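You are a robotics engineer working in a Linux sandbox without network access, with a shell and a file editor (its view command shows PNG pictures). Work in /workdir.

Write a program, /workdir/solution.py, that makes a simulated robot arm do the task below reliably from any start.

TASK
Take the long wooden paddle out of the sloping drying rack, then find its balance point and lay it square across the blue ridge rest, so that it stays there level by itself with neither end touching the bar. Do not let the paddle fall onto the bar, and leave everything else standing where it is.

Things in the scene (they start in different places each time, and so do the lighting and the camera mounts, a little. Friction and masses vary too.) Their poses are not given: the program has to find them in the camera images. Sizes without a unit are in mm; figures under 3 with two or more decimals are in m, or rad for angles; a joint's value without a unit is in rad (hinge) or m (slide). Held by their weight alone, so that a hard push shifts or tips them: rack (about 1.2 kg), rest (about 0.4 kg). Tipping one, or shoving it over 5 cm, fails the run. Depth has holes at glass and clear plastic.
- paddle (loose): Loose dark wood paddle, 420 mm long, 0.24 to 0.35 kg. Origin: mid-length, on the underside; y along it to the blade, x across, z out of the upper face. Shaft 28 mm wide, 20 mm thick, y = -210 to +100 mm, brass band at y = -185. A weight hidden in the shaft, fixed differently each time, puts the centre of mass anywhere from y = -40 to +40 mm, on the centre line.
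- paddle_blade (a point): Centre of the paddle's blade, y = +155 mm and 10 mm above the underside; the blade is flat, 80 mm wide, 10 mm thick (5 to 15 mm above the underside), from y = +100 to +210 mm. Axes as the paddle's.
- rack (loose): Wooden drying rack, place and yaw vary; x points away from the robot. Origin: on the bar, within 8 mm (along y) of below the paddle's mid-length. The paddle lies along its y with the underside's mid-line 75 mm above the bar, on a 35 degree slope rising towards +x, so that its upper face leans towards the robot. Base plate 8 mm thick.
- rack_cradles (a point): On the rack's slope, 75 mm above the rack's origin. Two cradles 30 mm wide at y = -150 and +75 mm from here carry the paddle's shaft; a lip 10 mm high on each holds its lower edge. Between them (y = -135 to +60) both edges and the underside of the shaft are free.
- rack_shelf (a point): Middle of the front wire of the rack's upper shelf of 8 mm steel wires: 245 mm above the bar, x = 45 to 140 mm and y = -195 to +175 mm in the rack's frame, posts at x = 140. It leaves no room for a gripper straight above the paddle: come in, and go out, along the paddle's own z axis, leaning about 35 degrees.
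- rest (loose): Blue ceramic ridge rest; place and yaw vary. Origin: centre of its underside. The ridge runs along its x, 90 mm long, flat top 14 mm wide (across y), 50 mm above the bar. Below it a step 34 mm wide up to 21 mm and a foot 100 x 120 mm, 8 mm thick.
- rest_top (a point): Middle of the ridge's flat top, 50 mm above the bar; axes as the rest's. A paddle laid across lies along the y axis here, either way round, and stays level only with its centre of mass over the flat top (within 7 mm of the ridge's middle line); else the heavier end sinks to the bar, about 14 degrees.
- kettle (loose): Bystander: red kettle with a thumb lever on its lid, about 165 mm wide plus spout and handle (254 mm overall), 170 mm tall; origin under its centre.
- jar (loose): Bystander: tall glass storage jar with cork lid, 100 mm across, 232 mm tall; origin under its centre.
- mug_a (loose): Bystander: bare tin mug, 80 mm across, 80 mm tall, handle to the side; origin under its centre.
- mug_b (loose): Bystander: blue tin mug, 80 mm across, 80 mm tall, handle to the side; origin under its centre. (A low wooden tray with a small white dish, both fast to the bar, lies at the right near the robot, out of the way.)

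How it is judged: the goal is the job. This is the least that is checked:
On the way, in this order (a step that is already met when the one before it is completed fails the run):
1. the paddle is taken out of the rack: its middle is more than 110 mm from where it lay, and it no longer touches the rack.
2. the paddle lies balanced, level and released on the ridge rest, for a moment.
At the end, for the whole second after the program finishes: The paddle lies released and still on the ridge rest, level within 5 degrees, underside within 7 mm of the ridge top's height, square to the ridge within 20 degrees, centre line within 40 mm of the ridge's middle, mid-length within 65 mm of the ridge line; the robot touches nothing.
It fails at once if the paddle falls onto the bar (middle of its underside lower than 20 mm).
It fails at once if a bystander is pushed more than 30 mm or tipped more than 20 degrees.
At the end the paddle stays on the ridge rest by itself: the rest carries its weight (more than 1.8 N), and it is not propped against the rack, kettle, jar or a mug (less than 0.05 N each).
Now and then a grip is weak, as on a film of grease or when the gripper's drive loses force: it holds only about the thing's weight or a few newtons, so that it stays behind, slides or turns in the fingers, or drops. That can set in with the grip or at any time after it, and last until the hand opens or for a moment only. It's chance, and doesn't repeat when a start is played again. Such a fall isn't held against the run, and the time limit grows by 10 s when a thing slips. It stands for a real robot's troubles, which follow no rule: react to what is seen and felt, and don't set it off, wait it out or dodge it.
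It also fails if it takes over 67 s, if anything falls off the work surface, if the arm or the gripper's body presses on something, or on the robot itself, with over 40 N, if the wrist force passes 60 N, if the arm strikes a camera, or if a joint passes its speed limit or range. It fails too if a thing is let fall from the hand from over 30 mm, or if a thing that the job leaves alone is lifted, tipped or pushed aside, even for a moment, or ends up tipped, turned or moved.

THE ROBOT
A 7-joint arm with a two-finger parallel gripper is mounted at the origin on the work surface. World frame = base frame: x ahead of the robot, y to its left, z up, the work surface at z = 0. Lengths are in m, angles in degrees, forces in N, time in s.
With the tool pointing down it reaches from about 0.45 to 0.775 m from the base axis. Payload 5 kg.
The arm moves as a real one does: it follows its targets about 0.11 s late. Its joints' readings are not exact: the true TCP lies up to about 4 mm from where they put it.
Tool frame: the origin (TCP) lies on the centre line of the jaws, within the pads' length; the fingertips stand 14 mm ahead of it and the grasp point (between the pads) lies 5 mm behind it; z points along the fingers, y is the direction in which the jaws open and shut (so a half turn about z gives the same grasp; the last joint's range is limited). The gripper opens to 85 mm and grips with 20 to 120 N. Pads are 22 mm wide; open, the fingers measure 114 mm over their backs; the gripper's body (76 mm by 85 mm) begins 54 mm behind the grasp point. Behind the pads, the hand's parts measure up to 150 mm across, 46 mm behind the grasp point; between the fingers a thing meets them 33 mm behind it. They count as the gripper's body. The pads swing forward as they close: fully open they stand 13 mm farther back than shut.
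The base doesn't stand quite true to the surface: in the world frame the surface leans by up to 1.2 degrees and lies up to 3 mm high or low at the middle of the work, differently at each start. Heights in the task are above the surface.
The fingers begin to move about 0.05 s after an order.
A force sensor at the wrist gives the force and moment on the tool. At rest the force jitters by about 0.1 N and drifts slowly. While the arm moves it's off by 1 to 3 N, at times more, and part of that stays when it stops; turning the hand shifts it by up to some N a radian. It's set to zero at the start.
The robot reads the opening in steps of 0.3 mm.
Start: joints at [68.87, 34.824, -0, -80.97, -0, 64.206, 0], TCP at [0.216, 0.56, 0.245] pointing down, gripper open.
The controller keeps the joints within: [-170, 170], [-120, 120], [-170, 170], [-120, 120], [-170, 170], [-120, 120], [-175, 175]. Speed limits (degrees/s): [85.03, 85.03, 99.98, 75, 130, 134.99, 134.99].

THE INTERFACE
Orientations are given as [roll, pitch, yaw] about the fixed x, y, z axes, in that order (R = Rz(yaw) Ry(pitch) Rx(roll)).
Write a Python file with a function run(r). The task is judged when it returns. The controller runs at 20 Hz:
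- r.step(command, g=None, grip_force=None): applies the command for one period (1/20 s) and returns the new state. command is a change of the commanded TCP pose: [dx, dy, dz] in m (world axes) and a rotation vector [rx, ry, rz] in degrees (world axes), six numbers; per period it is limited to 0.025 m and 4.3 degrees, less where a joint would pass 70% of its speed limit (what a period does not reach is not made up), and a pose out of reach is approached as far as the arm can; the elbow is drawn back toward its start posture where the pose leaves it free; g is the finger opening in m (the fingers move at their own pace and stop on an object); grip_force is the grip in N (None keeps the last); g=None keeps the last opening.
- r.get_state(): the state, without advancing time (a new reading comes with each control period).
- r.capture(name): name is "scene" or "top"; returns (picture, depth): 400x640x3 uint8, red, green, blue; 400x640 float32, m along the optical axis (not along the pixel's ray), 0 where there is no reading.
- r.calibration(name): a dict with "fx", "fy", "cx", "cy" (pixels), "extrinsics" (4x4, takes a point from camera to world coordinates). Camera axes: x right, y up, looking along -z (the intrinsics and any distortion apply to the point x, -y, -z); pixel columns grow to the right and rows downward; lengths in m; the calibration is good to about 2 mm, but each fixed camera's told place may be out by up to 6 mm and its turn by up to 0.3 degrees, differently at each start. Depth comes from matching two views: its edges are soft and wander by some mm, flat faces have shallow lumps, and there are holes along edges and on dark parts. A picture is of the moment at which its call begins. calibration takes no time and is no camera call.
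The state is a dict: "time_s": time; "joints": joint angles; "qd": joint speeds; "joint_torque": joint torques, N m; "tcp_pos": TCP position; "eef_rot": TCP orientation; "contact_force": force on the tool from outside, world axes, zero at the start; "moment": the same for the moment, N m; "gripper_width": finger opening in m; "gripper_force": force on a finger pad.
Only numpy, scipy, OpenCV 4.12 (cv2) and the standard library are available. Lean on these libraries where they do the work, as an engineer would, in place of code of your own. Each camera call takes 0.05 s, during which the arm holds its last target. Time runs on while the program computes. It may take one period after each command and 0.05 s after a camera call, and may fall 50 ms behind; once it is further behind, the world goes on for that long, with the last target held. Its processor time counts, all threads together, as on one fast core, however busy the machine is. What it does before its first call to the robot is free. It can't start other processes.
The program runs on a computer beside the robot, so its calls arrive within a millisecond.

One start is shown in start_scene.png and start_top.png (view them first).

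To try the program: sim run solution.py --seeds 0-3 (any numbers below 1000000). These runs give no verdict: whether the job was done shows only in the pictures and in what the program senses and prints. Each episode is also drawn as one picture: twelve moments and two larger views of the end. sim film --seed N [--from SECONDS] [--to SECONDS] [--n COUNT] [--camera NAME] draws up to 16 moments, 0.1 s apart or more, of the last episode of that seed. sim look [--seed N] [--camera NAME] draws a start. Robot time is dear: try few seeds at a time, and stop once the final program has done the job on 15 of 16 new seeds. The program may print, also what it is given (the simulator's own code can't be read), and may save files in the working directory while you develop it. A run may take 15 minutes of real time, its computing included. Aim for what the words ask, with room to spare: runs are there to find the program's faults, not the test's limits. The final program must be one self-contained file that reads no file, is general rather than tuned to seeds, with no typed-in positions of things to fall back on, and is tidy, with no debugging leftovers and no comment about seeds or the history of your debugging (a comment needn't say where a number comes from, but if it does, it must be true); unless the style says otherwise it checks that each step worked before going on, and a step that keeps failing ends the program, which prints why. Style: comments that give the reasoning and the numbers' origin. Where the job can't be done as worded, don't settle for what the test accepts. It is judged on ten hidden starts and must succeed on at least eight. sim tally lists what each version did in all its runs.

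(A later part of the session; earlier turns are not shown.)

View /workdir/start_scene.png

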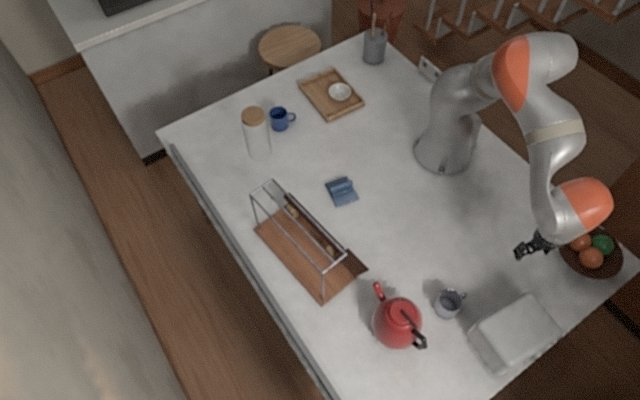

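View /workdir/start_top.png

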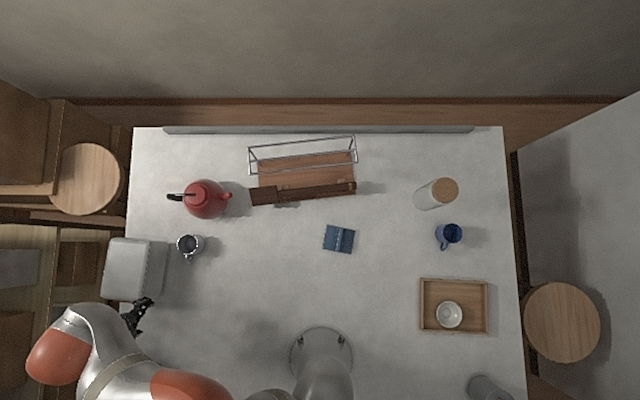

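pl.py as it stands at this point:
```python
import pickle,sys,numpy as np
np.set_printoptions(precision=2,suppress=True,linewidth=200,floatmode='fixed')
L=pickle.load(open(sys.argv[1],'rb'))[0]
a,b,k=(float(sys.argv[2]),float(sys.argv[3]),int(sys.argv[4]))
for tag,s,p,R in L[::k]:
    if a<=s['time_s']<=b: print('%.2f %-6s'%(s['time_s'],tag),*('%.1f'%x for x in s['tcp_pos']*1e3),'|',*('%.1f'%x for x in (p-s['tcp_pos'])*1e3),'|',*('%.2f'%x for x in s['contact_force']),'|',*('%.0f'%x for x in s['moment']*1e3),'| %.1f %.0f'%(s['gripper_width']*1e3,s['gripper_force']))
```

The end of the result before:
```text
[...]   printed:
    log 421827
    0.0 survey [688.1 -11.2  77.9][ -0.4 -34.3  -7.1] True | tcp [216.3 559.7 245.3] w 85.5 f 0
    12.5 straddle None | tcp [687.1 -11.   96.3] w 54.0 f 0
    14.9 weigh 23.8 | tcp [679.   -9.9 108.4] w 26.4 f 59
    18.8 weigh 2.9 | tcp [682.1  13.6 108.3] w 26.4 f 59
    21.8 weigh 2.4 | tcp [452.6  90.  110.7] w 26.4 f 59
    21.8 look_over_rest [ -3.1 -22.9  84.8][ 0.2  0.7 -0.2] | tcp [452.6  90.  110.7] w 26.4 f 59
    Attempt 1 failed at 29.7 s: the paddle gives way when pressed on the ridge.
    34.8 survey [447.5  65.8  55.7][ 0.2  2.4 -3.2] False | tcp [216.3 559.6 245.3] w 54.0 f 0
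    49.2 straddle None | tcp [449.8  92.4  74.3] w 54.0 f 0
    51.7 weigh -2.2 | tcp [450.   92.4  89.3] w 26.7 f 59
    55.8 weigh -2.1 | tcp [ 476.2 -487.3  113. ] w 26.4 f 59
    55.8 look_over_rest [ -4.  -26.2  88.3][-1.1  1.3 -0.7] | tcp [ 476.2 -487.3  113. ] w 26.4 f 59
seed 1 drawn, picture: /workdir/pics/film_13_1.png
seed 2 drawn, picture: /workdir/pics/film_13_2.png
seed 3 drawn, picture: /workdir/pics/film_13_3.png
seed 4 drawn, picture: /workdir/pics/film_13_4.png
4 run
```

View /workdir/pics/film_13_1.png

View /workdir/pics/film_13_3.png

```bash
cd /workdir; python3 pl.py data/log403747.pkl 21.5 25 2; echo; python3 pl.py data/log403747.pkl 43.8 45.6 2;echo; python3 pl.py data/log421827.pkl 23.5 30.5 3; echo;  python3 pl.py data/log427019.pkl 24 33 2
```

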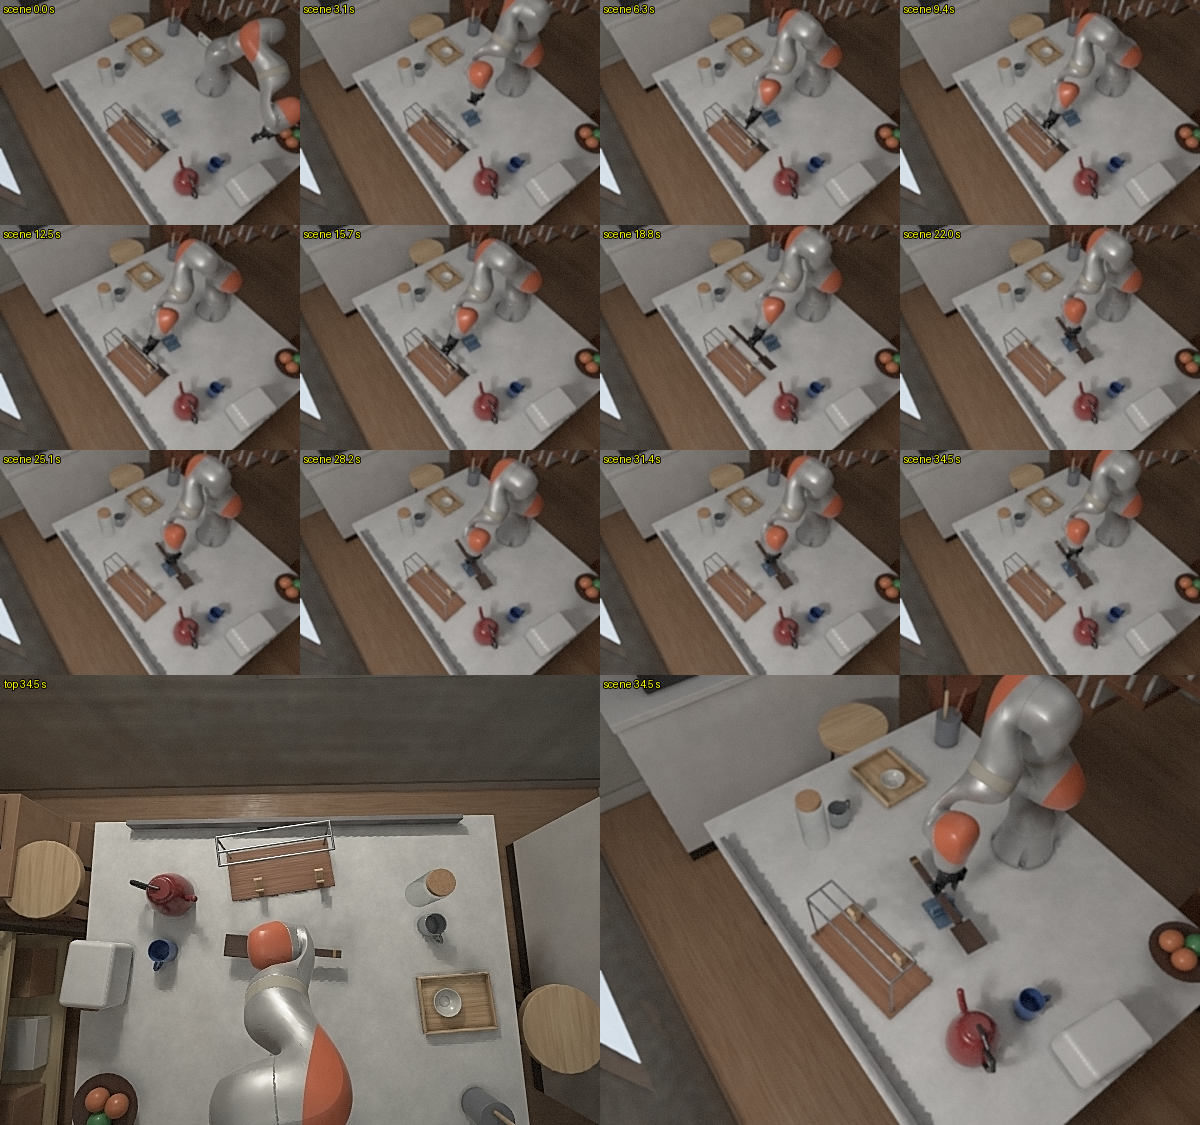

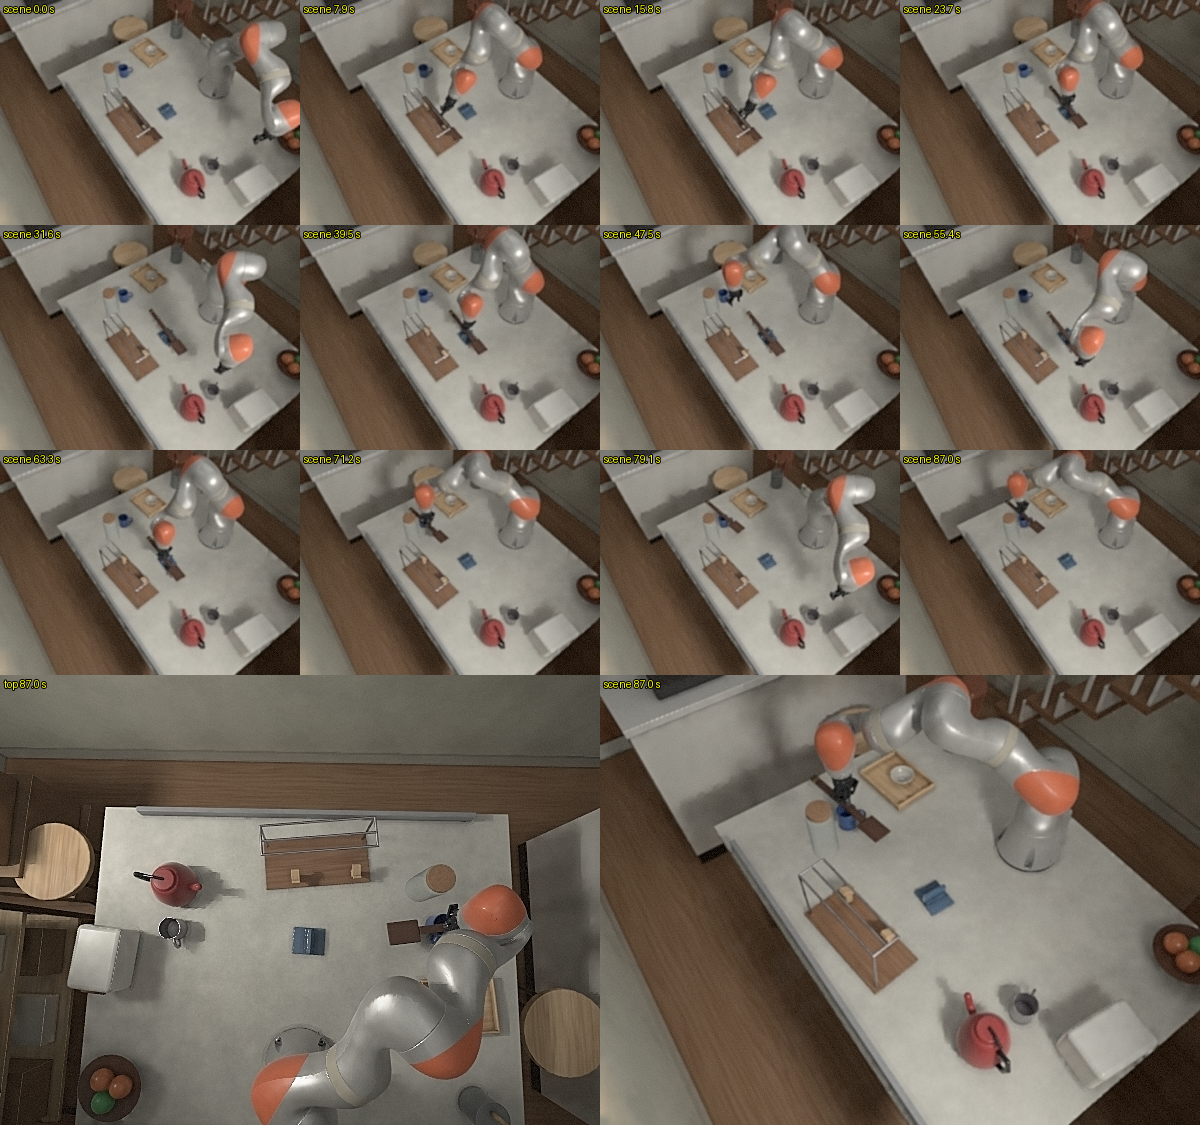

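```text
21.54        435.0 -27.6 75.7 | 0.1 -0.1 -4.2 | -1.00 -0.05 -3.79 | -113 35 3 | 26.4 59
21.64        435.0 -27.8 71.8 | 0.1 0.1 -1.0 | -0.15 -0.17 -3.90 | -131 32 1 | 26.4 59
21.74        435.0 -27.8 70.9 | 0.1 0.1 -0.0 | 0.06 -0.01 -3.10 | -117 24 -2 | 26.4 59
21.84        435.1 -27.8 70.8 | 0.0 0.0 0.0 | -0.07 0.11 -3.03 | -116 33 -10 | 26.4 59
21.94        435.1 -27.8 70.8 | 0.0 -0.0 0.0 | -0.12 0.24 -2.01 | -96 27 11 | 27.3 22
22.04        435.2 -27.7 71.0 | -0.0 -0.0 -0.1 | -1.36 -0.50 7.64 | -132 313 6 | 26.1 59
22.14        435.2 -27.8 71.0 | -0.1 0.0 -0.1 | -1.36 -0.23 7.12 | -90 288 6 | 26.1 59
22.24        435.2 -27.8 71.0 | -0.1 -0.0 -0.2 | -1.41 -0.26 7.47 | -98 301 16 | 26.1 59
22.34        435.2 -27.8 70.8 | -0.1 -0.0 0.1 | -2.74 0.47 14.71 | 89 559 25 | 26.1 59
22.44        435.2 -27.8 71.0 | -0.1 0.0 -0.2 | -1.74 -0.18 7.14 | -84 375 6 | 26.1 59
22.54        435.2 -27.8 70.9 | -0.1 0.0 -0.3 | -2.02 -0.43 9.88 | -141 422 6 | 26.1 59
22.64        435.2 -27.8 70.8 | -0.0 -0.0 -0.3 | -2.75 -0.27 14.71 | -31 588 29 | 26.1 59
22.74        435.2 -27.8 70.8 | -0.1 -0.0 -0.3 | -3.43 0.04 18.41 | 69 740 30 | 26.1 60
22.84        435.3 -27.8 70.8 | -0.1 -0.0 -0.3 | -3.80 0.63 19.79 | 225 789 47 | 26.1 60
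22.94        435.3 -27.7 70.8 | -0.1 -0.0 -0.3 | -3.93 0.62 20.09 | 215 809 52 | 26.1 60
23.04        435.3 -27.8 70.8 | -0.1 -0.0 -0.3 | -3.95 0.56 19.83 | 193 807 27 | 26.1 60
23.14        435.2 -27.7 70.8 | -0.1 -0.1 -0.3 | -3.94 0.49 19.90 | 186 805 36 | 26.1 60
23.24        435.3 -27.7 70.8 | -0.1 -0.0 -0.3 | -3.92 0.55 19.82 | 195 803 51 | 26.1 60
23.34        435.2 -27.7 70.8 | -0.1 -0.0 0.4 | -3.09 0.08 14.41 | 52 682 34 | 26.1 59
23.44        435.2 -27.8 71.4 | -0.0 0.1 1.0 | 0.14 0.28 -3.18 | -102 31 -1 | 26.1 59
23.54        435.1 -27.8 72.2 | 0.0 0.0 0.3 | 0.07 0.15 -2.87 | -118 31 -0 | 26.1 59
23.64        435.1 -27.8 72.5 | 0.0 -0.0 0.1 | -0.02 0.22 -2.97 | -119 29 -3 | 26.1 59
23.74        435.1 -27.8 72.5 | 0.0 0.0 0.0 | -0.05 0.23 -3.14 | -122 39 -6 | 26.1 59
23.84        435.1 -27.8 72.5 | 0.1 -0.0 0.1 | -0.08 0.24 -3.04 | -126 35 0 | 26.1 59
23.94        435.1 -27.8 72.5 | 0.0 0.0 0.0 | 0.05 0.21 -2.97 | -120 34 -4 | 26.1 59
24.04        435.1 -27.8 72.5 | 0.0 0.0 0.0 | -0.06 0.15 -3.03 | -117 27 2 | 26.1 59
24.14        435.1 -27.8 72.5 | 0.1 0.0 0.1 | 0.01 0.14 -3.10 | -116 29 -3 | 26.1 59
24.24        435.1 -27.8 72.5 | 0.1 -0.0 0.1 | -0.04 0.20 -3.01 | -125 32 0 | 26.1 59
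24.34        435.1 -27.8 72.5 | 0.0 0.0 0.1 | 0.03 0.16 -3.16 | -120 35 -0 | 26.1 59
24.44        435.1 -27.8 72.5 | 0.0 0.0 0.0 | -0.07 0.21 -2.98 | -113 39 -0 | 26.1 59
24.54        435.1 -27.8 72.5 | 0.0 -0.0 0.0 | -0.01 0.12 -3.13 | -117 32 1 | 26.1 59
24.64        435.1 -27.8 72.5 | 0.0 0.0 0.0 | -0.07 0.11 -3.00 | -113 31 0 | 26.1 59
24.74        435.1 -27.8 72.5 | 0.0 0.0 0.0 | -0.07 0.10 -3.05 | -121 29 1 | 26.1 59
24.84        435.1 -27.8 72.4 | 0.1 0.0 0.1 | -0.06 0.20 -3.00 | -124 29 -3 | 26.1 59
24.94        435.1 -27.8 72.5 | 0.0 0.0 -0.4 | 0.02 0.20 -2.90 | -116 28 -2 | 26.1 59

43.81        438.3 -26.4 63.9 | -0.0 0.0 -0.0 | -0.15 0.09 0.24 | 37 30 3 | 54.0 0
43.91        438.3 -26.4 63.9 | -0.0 0.0 -0.0 | -0.17 0.12 0.06 | 33 30 -3 | 54.0 0
44.01        438.3 -26.4 63.9 | -0.0 0.0 -0.0 | -0.17 0.08 0.02 | 29 31 -2 | 54.0 0
44.11        438.3 -26.4 63.9 | -0.0 0.0 -0.0 | -0.03 0.08 -0.14 | 34 27 1 | 40.8 0
44.21        438.2 -26.4 63.9 | 0.0 0.0 -0.0 | -0.14 0.04 9.87 | -41 247 -11 | 27.6 22
44.31        438.4 -26.4 64.1 | -0.1 0.0 -0.2 | -2.57 0.36 13.89 | 5 543 -17 | 26.7 58
44.41        438.4 -26.5 64.0 | -0.1 0.0 -0.1 | -1.10 0.16 7.60 | 6 229 -2 | 26.4 61
44.51        438.3 -26.4 63.9 | -0.0 0.0 0.0 | 0.16 -0.03 0.00 | 21 -5 10 | 27.8 12
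44.61        438.3 -26.4 64.0 | -0.0 0.0 1.1 | 0.13 -0.03 -1.39 | 35 -26 4 | 27.8 11
44.71        438.2 -26.4 65.5 | -0.0 0.1 3.1 | 0.36 -0.39 -1.60 | 30 -34 6 | 27.8 10
44.81        438.1 -26.3 68.8 | -0.0 0.1 4.2 | 0.69 -0.04 -1.38 | 34 13 7 | 27.8 9
44.91        438.1 -26.2 73.1 | 0.0 0.0 4.0 | -0.64 0.16 -0.55 | 39 143 1 | 27.8 8
45.01        438.1 -26.2 76.9 | -0.0 0.1 2.6 | -0.64 0.09 -0.56 | 37 114 -3 | 27.6 11
45.11        438.0 -26.2 79.2 | 0.0 0.0 0.6 | -0.44 0.01 -0.93 | 42 116 -3 | 26.4 11
45.21        438.0 -26.2 79.9 | 0.0 0.0 -0.1 | -0.55 0.17 7.78 | 29 -57 3 | 14.1 4
45.31        438.2 -26.2 80.0 | -0.2 0.0 -0.1 | -0.49 -0.04 4.29 | 50 126 5 | 0.3 2
45.41        438.1 -26.1 80.0 | -0.1 -0.0 -0.2 | -5.14 0.47 9.11 | 61 657 -12 | 13.8 5
45.51        438.1 -26.2 79.9 | -0.0 0.0 -0.0 | -0.24 0.20 -0.06 | 30 30 3 | 28.7 0

23.51        452.4 87.0 81.0 | 0.1 0.0 -0.2 | 0.30 -0.36 -2.84 | -129 -16 -6 | 26.7 50
23.66        452.5 87.0 80.6 | 0.1 0.1 -0.2 | 0.20 -0.42 -2.82 | -128 -19 1 | 26.7 50
23.81        452.5 86.9 80.2 | 0.0 0.1 -0.2 | 0.22 -0.52 -2.79 | -130 -25 -1 | 26.7 50
23.96        452.5 87.0 79.7 | 0.1 0.1 -0.2 | 0.24 -0.51 -2.87 | -130 -16 -1 | 26.7 50
24.11        452.5 87.0 79.2 | 0.1 0.0 -0.2 | 0.36 -0.27 -2.78 | -130 -20 -1 | 26.7 50
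24.26        452.5 87.0 78.8 | 0.1 0.1 -0.2 | 0.17 -0.31 -2.89 | -131 -16 4 | 26.7 50
24.41        452.5 87.0 78.4 | 0.1 0.1 -0.2 | 0.24 -0.32 -2.82 | -126 -21 2 | 26.7 50
24.56        452.5 87.0 77.9 | 0.1 0.0 -0.2 | 0.15 -0.14 -2.85 | -129 -20 1 | 26.7 50
24.71        452.4 87.0 77.4 | 0.1 0.0 -0.2 | 0.19 -0.10 -2.74 | -128 -23 -1 | 26.7 50
24.86        452.4 87.0 77.0 | 0.1 0.0 -0.2 | 0.17 -0.39 -2.71 | -126 -24 1 | 26.7 50
25.01        452.4 87.0 76.5 | 0.1 0.0 -0.2 | 0.19 -0.46 -2.84 | -127 -19 -3 | 26.7 50
25.16        452.5 87.0 76.1 | 0.0 0.0 -0.2 | 0.34 -0.31 -2.81 | -125 -22 -0 | 26.7 50
25.31        452.5 87.0 75.6 | 0.1 0.0 -0.2 | 0.19 -0.26 -2.84 | -128 -23 2 | 26.7 50
25.46        452.5 87.0 75.2 | 0.1 0.0 -0.2 | 0.24 -0.31 -2.93 | -125 -19 -1 | 26.7 50
25.61        452.5 87.0 74.8 | 0.1 0.0 -0.2 | 0.27 -0.30 -2.51 | -119 -12 -5 | 26.7 50
25.76        452.5 87.1 74.5 | 0.0 -0.0 0.0 | -0.07 0.06 0.73 | -25 68 9 | 26.7 49
25.91        452.5 87.1 74.5 | 0.0 -0.0 -0.1 | -0.28 0.13 2.48 | -5 121 3 | 26.7 49
26.06        452.5 87.1 74.4 | -0.0 -0.0 -0.1 | -0.21 0.50 2.83 | 81 110 7 | 26.7 50
26.21        452.6 87.1 74.2 | -0.1 -0.1 -0.2 | -0.44 0.61 3.26 | 107 118 9 | 26.7 50
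26.36        452.6 87.1 74.1 | -0.1 -0.0 -0.2 | -0.36 0.64 3.20 | 115 101 4 | 26.7 50
26.51        452.6 87.1 73.9 | -0.0 -0.1 -0.1 | -0.36 0.85 3.43 | 151 117 5 | 26.7 50
26.66        452.6 87.1 73.8 | -0.1 -0.1 -0.2 | -0.20 0.87 3.44 | 159 117 4 | 26.7 50
26.81        452.6 87.0 73.7 | -0.0 -0.0 -0.1 | -0.40 0.84 3.50 | 162 123 5 | 26.7 50
26.96        452.6 87.1 73.5 | -0.0 -0.1 -0.2 | -0.41 0.91 3.65 | 165 135 1 | 26.7 50
27.11        452.5 87.1 73.4 | -0.0 -0.0 -0.1 | -0.53 0.79 3.72 | 163 135 5 | 26.7 50
27.26        452.5 87.1 73.2 | 0.0 -0.1 -0.1 | -0.52 0.92 3.87 | 163 146 -2 | 26.7 50
27.41        452.5 87.1 73.1 | 0.0 -0.1 -0.1 | -0.53 0.87 4.06 | 158 159 13 | 26.7 50
27.56        452.5 87.1 73.0 | -0.0 -0.1 -0.1 | -0.71 0.82 4.25 | 158 171 5 | 26.7 50
27.71        452.6 87.1 72.9 | -0.0 -0.1 -0.2 | -0.71 0.58 4.63 | 141 189 8 | 27.0 50
27.86        452.5 87.1 72.7 | 0.0 -0.0 -0.1 | -0.79 0.60 5.01 | 124 224 17 | 27.0 50
28.01        452.5 87.0 72.6 | -0.0 -0.0 -0.1 | -1.00 0.40 5.44 | 112 240 16 | 27.0 50
28.16        452.5 87.1 72.5 | -0.0 -0.1 -0.1 | -1.13 0.23 5.61 | 92 269 13 | 27.0 50
28.31        452.5 87.1 72.4 | 0.0 -0.0 -0.1 | -1.18 0.09 5.86 | 70 281 18 | 27.0 50
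28.46        452.5 87.1 72.3 | 0.1 -0.1 -0.1 | -1.14 -0.02 6.07 | 52 267 14 | 27.0 50
28.61        452.5 87.1 72.2 | 0.0 -0.0 -0.1 | -1.31 -0.02 6.08 | 35 285 22 | 27.0 50
28.76        452.5 87.1 72.2 | -0.0 -0.1 -0.1 | -1.19 -0.05 5.77 | 23 296 19 | 27.0 50
28.91        452.5 87.1 72.1 | 0.0 -0.0 -0.1 | -1.18 -0.21 6.05 | 16 290 25 | 27.0 50
29.06        452.5 87.0 72.0 | 0.0 -0.0 -0.1 | -1.35 -0.36 6.09 | 15 301 22 | 27.0 50
29.21        452.5 87.0 71.9 | 0.0 0.0 -0.1 | -1.27 -0.15 5.93 | -3 284 14 | 27.0 50
29.36        452.5 87.0 71.8 | -0.0 0.0 -0.1 | -1.24 -0.17 5.84 | -3 306 18 | 27.0 50
29.51        452.5 87.0 71.7 | 0.0 0.0 -0.1 | -1.41 -0.33 6.04 | -6 301 18 | 27.0 50
29.66        452.5 87.0 71.6 | -0.0 0.0 -0.1 | -1.22 -0.30 5.78 | -11 300 12 | 27.0 50
29.81        452.5 87.1 71.5 | 0.0 -0.0 -0.1 | -1.46 -0.32 6.11 | -6 299 21 | 27.0 50
29.96        452.5 87.0 71.5 | 0.0 0.0 -0.1 | -1.37 -0.26 6.24 | -10 313 18 | 27.0 50
30.11        452.5 87.0 71.5 | -0.0 0.0 -0.1 | -1.40 -0.34 6.25 | -5 319 25 | 27.0 50
30.26        452.5 87.0 71.5 | 0.0 0.0 -0.1 | -1.36 -0.35 6.20 | -5 328 17 | 27.0 50
30.41        452.6 87.0 71.6 | -0.0 0.0 -0.1 | -1.45 -0.30 6.17 | -13 329 25 | 27.0 50

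24.03        431.2 60.4 74.2 | 0.0 0.0 -0.3 | 0.57 0.35 -2.83 | -126 -14 -0 | 26.4 59
24.13        431.2 60.4 73.9 | 0.1 0.0 -0.3 | 0.30 0.32 -2.73 | -126 -8 -4 | 26.4 59
24.23        431.2 60.4 73.6 | 0.1 -0.0 -0.3 | 0.31 0.32 -2.79 | -120 -10 -6 | 26.4 59
24.33        431.2 60.4 73.3 | 0.1 -0.0 -0.3 | 0.39 0.14 -2.79 | -123 -16 -1 | 26.4 59
24.43        431.2 60.4 73.1 | 0.0 -0.0 -0.3 | -0.42 0.69 2.28 | -30 172 1 | 26.4 60
24.53        431.2 60.4 73.0 | 0.1 -0.0 0.0 | -1.06 0.38 4.11 | -105 319 12 | 26.4 60
24.63        431.2 60.4 73.0 | 0.0 -0.0 -0.1 | -0.60 0.45 2.56 | -105 213 -9 | 26.4 60
24.73        431.3 60.4 73.0 | 0.0 -0.0 -0.2 | -0.56 0.61 4.97 | -70 248 -18 | 26.4 60
24.83        431.3 60.4 72.9 | -0.0 -0.0 -0.2 | -1.25 0.62 7.56 | -46 367 8 | 26.4 60
24.93        431.3 60.5 72.9 | -0.0 -0.1 -0.2 | -1.58 0.68 9.37 | -41 460 -7 | 26.4 61
25.03        431.3 60.5 72.9 | 0.0 -0.1 -0.1 | -1.68 0.62 9.89 | -33 487 -5 | 26.4 61
25.13        431.3 60.4 72.9 | -0.0 -0.0 -0.2 | -1.81 0.71 9.90 | -28 491 -2 | 26.4 61
25.23        431.3 60.5 72.9 | -0.0 -0.1 -0.1 | -1.72 0.63 9.83 | -31 486 5 | 26.4 61
25.33        431.3 60.5 72.9 | 0.0 -0.1 -0.2 | -1.64 0.56 9.90 | -42 503 2 | 26.4 61
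25.43        431.3 60.4 72.9 | 0.0 -0.0 0.1 | -1.66 0.57 9.71 | -37 486 17 | 26.4 61
25.53        431.2 60.4 73.1 | 0.0 -0.0 0.9 | 0.44 -0.02 -2.40 | -175 -1 0 | 26.4 59
25.63        431.2 60.4 74.0 | 0.1 -0.1 0.7 | 0.39 0.12 -2.79 | -126 -13 -5 | 26.4 59
25.73        431.3 60.4 74.6 | -0.0 -0.0 0.1 | 0.54 0.24 -2.85 | -121 -10 -7 | 26.4 59
25.83        431.2 60.4 74.7 | 0.1 -0.0 0.1 | 0.45 0.23 -2.81 | -126 -11 -1 | 26.4 59
25.93        431.2 60.4 74.7 | 0.0 -0.0 0.0 | 0.39 0.41 -2.79 | -134 -12 -0 | 26.4 59
26.03        431.2 60.4 74.7 | 0.1 0.0 0.1 | 0.36 0.35 -2.80 | -122 -14 -6 | 26.4 59
26.13        431.2 60.4 74.7 | 0.1 -0.0 0.0 | 0.40 0.35 -2.96 | -127 -10 0 | 26.4 59
26.23        431.2 60.4 74.7 | 0.1 0.0 0.0 | 0.53 0.21 -2.88 | -130 -13 -2 | 26.4 59
26.33        431.2 60.4 74.7 | 0.1 -0.0 0.0 | 0.50 0.32 -2.85 | -132 -14 -3 | 26.4 59
26.43        431.2 60.1 74.7 | -0.1 -1.3 0.1 | 0.31 -0.80 -3.19 | -125 -15 -5 | 26.4 59
26.53        430.9 58.1 74.7 | -0.1 -2.4 0.4 | -0.14 -0.73 -3.20 | -61 -22 -3 | 26.4 59
26.63        430.6 55.7 74.8 | 0.0 -1.6 0.4 | 0.46 1.20 -2.79 | 65 -28 -4 | 26.4 59
26.73        430.6 54.8 75.1 | 0.1 -0.7 0.1 | 0.10 1.06 -2.43 | 130 -40 -5 | 26.4 59
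26.83        430.6 54.3 75.1 | 0.1 -0.2 0.1 | 0.20 0.54 -2.63 | 111 -42 -2 | 26.4 59
26.93        430.6 54.1 75.2 | 0.0 -0.0 0.0 | 0.36 0.44 -2.63 | 114 -32 -3 | 26.4 59
27.03        430.6 54.1 75.2 | 0.1 -0.0 0.0 | 0.36 0.53 -2.70 | 117 -35 -5 | 26.4 59
27.13        430.6 54.1 75.2 | 0.1 0.0 0.0 | 0.43 0.46 -2.72 | 119 -37 -7 | 26.4 59
27.23        430.6 54.1 75.2 | 0.1 0.0 0.0 | 0.48 0.37 -2.76 | 115 -41 -5 | 26.4 59
27.33        430.6 54.1 75.1 | 0.0 0.0 -0.2 | 0.42 0.41 -2.70 | 113 -35 -9 | 26.4 59
27.43        430.6 54.1 74.9 | 0.1 0.0 -0.2 | 0.33 0.46 -2.83 | 114 -34 -4 | 26.4 59
27.53        430.6 54.1 74.6 | 0.0 0.0 -0.3 | 0.41 0.51 -2.72 | 120 -37 2 | 26.4 59
27.63        430.6 54.1 74.3 | 0.0 0.0 -0.3 | 0.39 0.43 -2.80 | 115 -35 -6 | 26.4 59
27.73        430.6 54.1 74.0 | 0.1 -0.0 -0.2 | 0.30 0.36 -2.85 | 115 -40 -4 | 26.4 59
27.83        430.6 54.1 73.7 | 0.1 0.0 -0.2 | 0.44 0.45 -2.65 | 118 -38 -10 | 26.4 59
27.93        430.6 54.1 73.4 | 0.0 -0.1 -0.3 | 0.43 0.52 -2.71 | 116 -37 -7 | 26.4 59
28.03        430.6 54.1 73.1 | 0.0 -0.0 -0.3 | 0.28 0.75 -1.27 | 160 10 -6 | 26.4 59
28.13        430.6 54.1 72.9 | 0.1 0.0 0.0 | -1.34 0.14 8.45 | -55 426 -35 | 26.4 60
28.23        430.6 54.1 73.0 | 0.0 -0.0 -0.0 | -0.73 0.79 3.44 | 131 256 -24 | 26.4 60
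28.33        430.6 54.1 73.0 | 0.0 -0.0 -0.0 | -0.44 0.70 2.65 | 156 204 -5 | 26.4 60
28.43        430.6 54.1 73.0 | 0.0 0.0 -0.0 | -0.31 0.05 2.46 | -5 137 3 | 26.4 60
28.53        430.6 54.1 73.0 | 0.0 0.0 -0.0 | -0.29 0.09 2.72 | -12 142 -18 | 26.4 60
28.63        430.6 54.1 73.0 | 0.0 0.0 -0.0 | -0.25 0.12 2.66 | -1 137 6 | 26.4 60
28.73        430.6 54.1 73.1 | 0.0 0.0 0.6 | 0.21 0.28 -0.80 | 74 3 4 | 26.4 60
28.83        430.6 54.1 73.7 | 0.1 0.0 1.0 | 0.50 0.56 -2.83 | 118 -38 -8 | 26.4 59
28.93        430.6 54.1 74.6 | 0.1 -0.0 0.3 | 0.43 0.40 -2.46 | 113 -36 -4 | 26.4 59
29.03        430.6 54.1 74.9 | 0.0 -0.0 0.1 | 0.51 0.50 -2.63 | 120 -34 -3 | 26.4 59
29.13        430.6 54.1 74.9 | 0.1 0.0 0.0 | 0.44 0.51 -2.76 | 117 -43 -4 | 26.4 59
29.23        430.6 54.1 74.9 | 0.1 0.0 0.1 | 0.54 0.43 -2.86 | 114 -36 -8 | 26.4 59
29.33        430.6 54.1 74.9 | 0.0 -0.0 0.0 | 0.53 0.45 -2.89 | 121 -34 -11 | 26.4 59
29.43        430.6 54.0 74.9 | 0.0 0.1 0.0 | 0.57 0.57 -2.93 | 115 -46 -8 | 26.4 59
29.53        430.6 54.1 74.9 | 0.0 0.0 0.0 | 0.62 0.56 -2.78 | 115 -40 -7 | 26.4 59
29.63        430.6 54.2 74.9 | 0.0 -0.1 0.0 | 0.71 1.01 -2.83 | 139 -38 -7 | 26.4 59
29.73        430.5 54.4 74.9 | 0.1 -0.1 0.1 | 0.38 1.77 -2.91 | 126 -22 -9 | 26.4 59
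29.83        430.5 54.4 74.8 | 0.1 -0.1 0.1 | 0.32 -0.25 -2.79 | 17 -25 -5 | 26.4 59
29.93        430.6 54.1 74.9 | 0.1 0.2 0.0 | 0.37 -0.36 -2.91 | -20 -20 -0 | 26.4 59
30.03        430.6 54.2 74.9 | 0.1 0.2 0.0 | 0.38 0.38 -2.91 | -7 -22 -8 | 26.4 59
30.13        430.6 54.3 74.9 | 0.1 0.0 0.0 | 0.35 0.37 -2.87 | -1 -27 -11 | 26.4 59
30.23        430.6 54.3 74.9 | 0.1 0.1 0.0 | 0.29 0.41 -2.86 | -2 -28 -4 | 26.4 59
30.33        430.5 54.3 74.9 | 0.1 0.0 0.1 | 0.26 0.35 -2.83 | 1 -29 6 | 26.4 59
30.43        430.6 54.3 74.9 | 0.0 0.0 -0.2 | 0.48 0.31 -2.81 | -4 -19 -3 | 26.4 59
30.53        430.6 54.4 74.6 | 0.1 -0.0 -0.3 | 0.35 0.37 -2.89 | -5 -28 -4 | 26.4 59
30.63        430.6 54.4 74.3 | 0.0 -0.0 -0.3 | 0.54 0.30 -2.74 | -4 -26 -10 | 26.4 59
30.73        430.6 54.3 74.0 | 0.1 0.0 -0.3 | 0.27 0.49 -2.80 | -0 -26 -2 | 26.4 59
30.83        430.6 54.3 73.7 | 0.1 0.0 -0.3 | 0.37 0.27 -2.84 | -4 -19 -4 | 26.4 59
30.93        430.6 54.3 73.4 | 0.1 0.0 -0.2 | 0.50 0.35 -2.90 | -9 -26 -4 | 26.4 59
31.03        430.6 54.4 73.1 | 0.1 -0.0 -0.3 | 0.38 0.36 -2.84 | -5 -31 -6 | 26.4 59
31.13        430.6 54.3 72.8 | 0.1 -0.0 -0.3 | 0.45 0.43 -2.88 | -5 -26 -2 | 26.4 59
31.23        430.6 54.4 72.5 | 0.1 -0.0 -0.3 | 0.03 0.34 -0.83 | -27 15 -5 | 26.4 59
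31.33        430.6 54.3 72.5 | 0.1 0.0 0.1 | -0.48 0.29 2.03 | -13 168 1 | 26.4 60
31.43        430.6 54.3 72.5 | 0.1 0.0 0.0 | 0.15 0.30 -1.28 | 2 27 -4 | 26.4 59
31.53        430.7 54.3 72.5 | 0.0 0.0 -0.0 | 0.30 0.17 -1.44 | -47 -9 -0 | 26.4 59
31.63        430.7 54.4 72.5 | 0.0 -0.1 0.0 | 0.34 0.45 -2.73 | -6 -25 -4 | 27.3 28
31.73        430.6 54.3 72.5 | 0.0 0.0 0.0 | 0.26 0.36 0.22 | 2 -26 -0 | 28.7 0
31.83        430.7 54.3 72.5 | 0.0 -0.0 -0.0 | 0.33 0.48 0.10 | -2 -17 3 | 30.4 0
31.93        430.7 54.3 72.5 | -0.0 0.0 -0.0 | 0.42 0.34 0.05 | 1 -22 -8 | 31.9 0
32.03        430.7 54.4 72.5 | -0.0 -0.0 -0.0 | 0.28 0.36 0.15 | 2 -16 -3 | 45.3 0
32.13        430.7 54.4 72.5 | -0.0 -0.0 -0.0 | 0.39 0.35 0.09 | -1 -18 -4 | 54.0 0
32.23        430.7 54.4 72.6 | 0.0 -0.0 1.2 | 0.25 0.28 -0.39 | -0 -26 -6 | 54.0 0
32.33        430.5 54.4 74.9 | 0.1 -0.0 7.9 | 0.28 0.36 -1.73 | 5 -18 -1 | 54.0 0
32.43        430.5 54.4 84.1 | 0.1 -0.0 14.1 | 0.05 1.03 -2.21 | -0 -23 -5 | 54.0 0
32.53        430.6 54.4 99.0 | 0.0 -0.0 16.0 | 0.42 0.11 -0.85 | 2 -20 -6 | 54.0 0
32.63        430.8 54.4 114.9 | -0.1 -0.0 12.8 | 0.31 0.53 0.39 | -2 -22 -7 | 54.0 0
32.73        430.9 54.4 126.9 | -0.2 -0.0 5.6 | 0.45 0.03 2.07 | 4 -21 -4 | 54.0 0
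32.83        430.9 54.4 131.8 | -0.2 -0.0 0.7 | 0.35 0.30 0.87 | -6 -24 -7 | 54.0 0
32.93        430.8 54.4 132.5 | -0.1 -0.0 0.0 | 0.40 0.36 0.16 | -2 -21 -4 | 54.0 0
```

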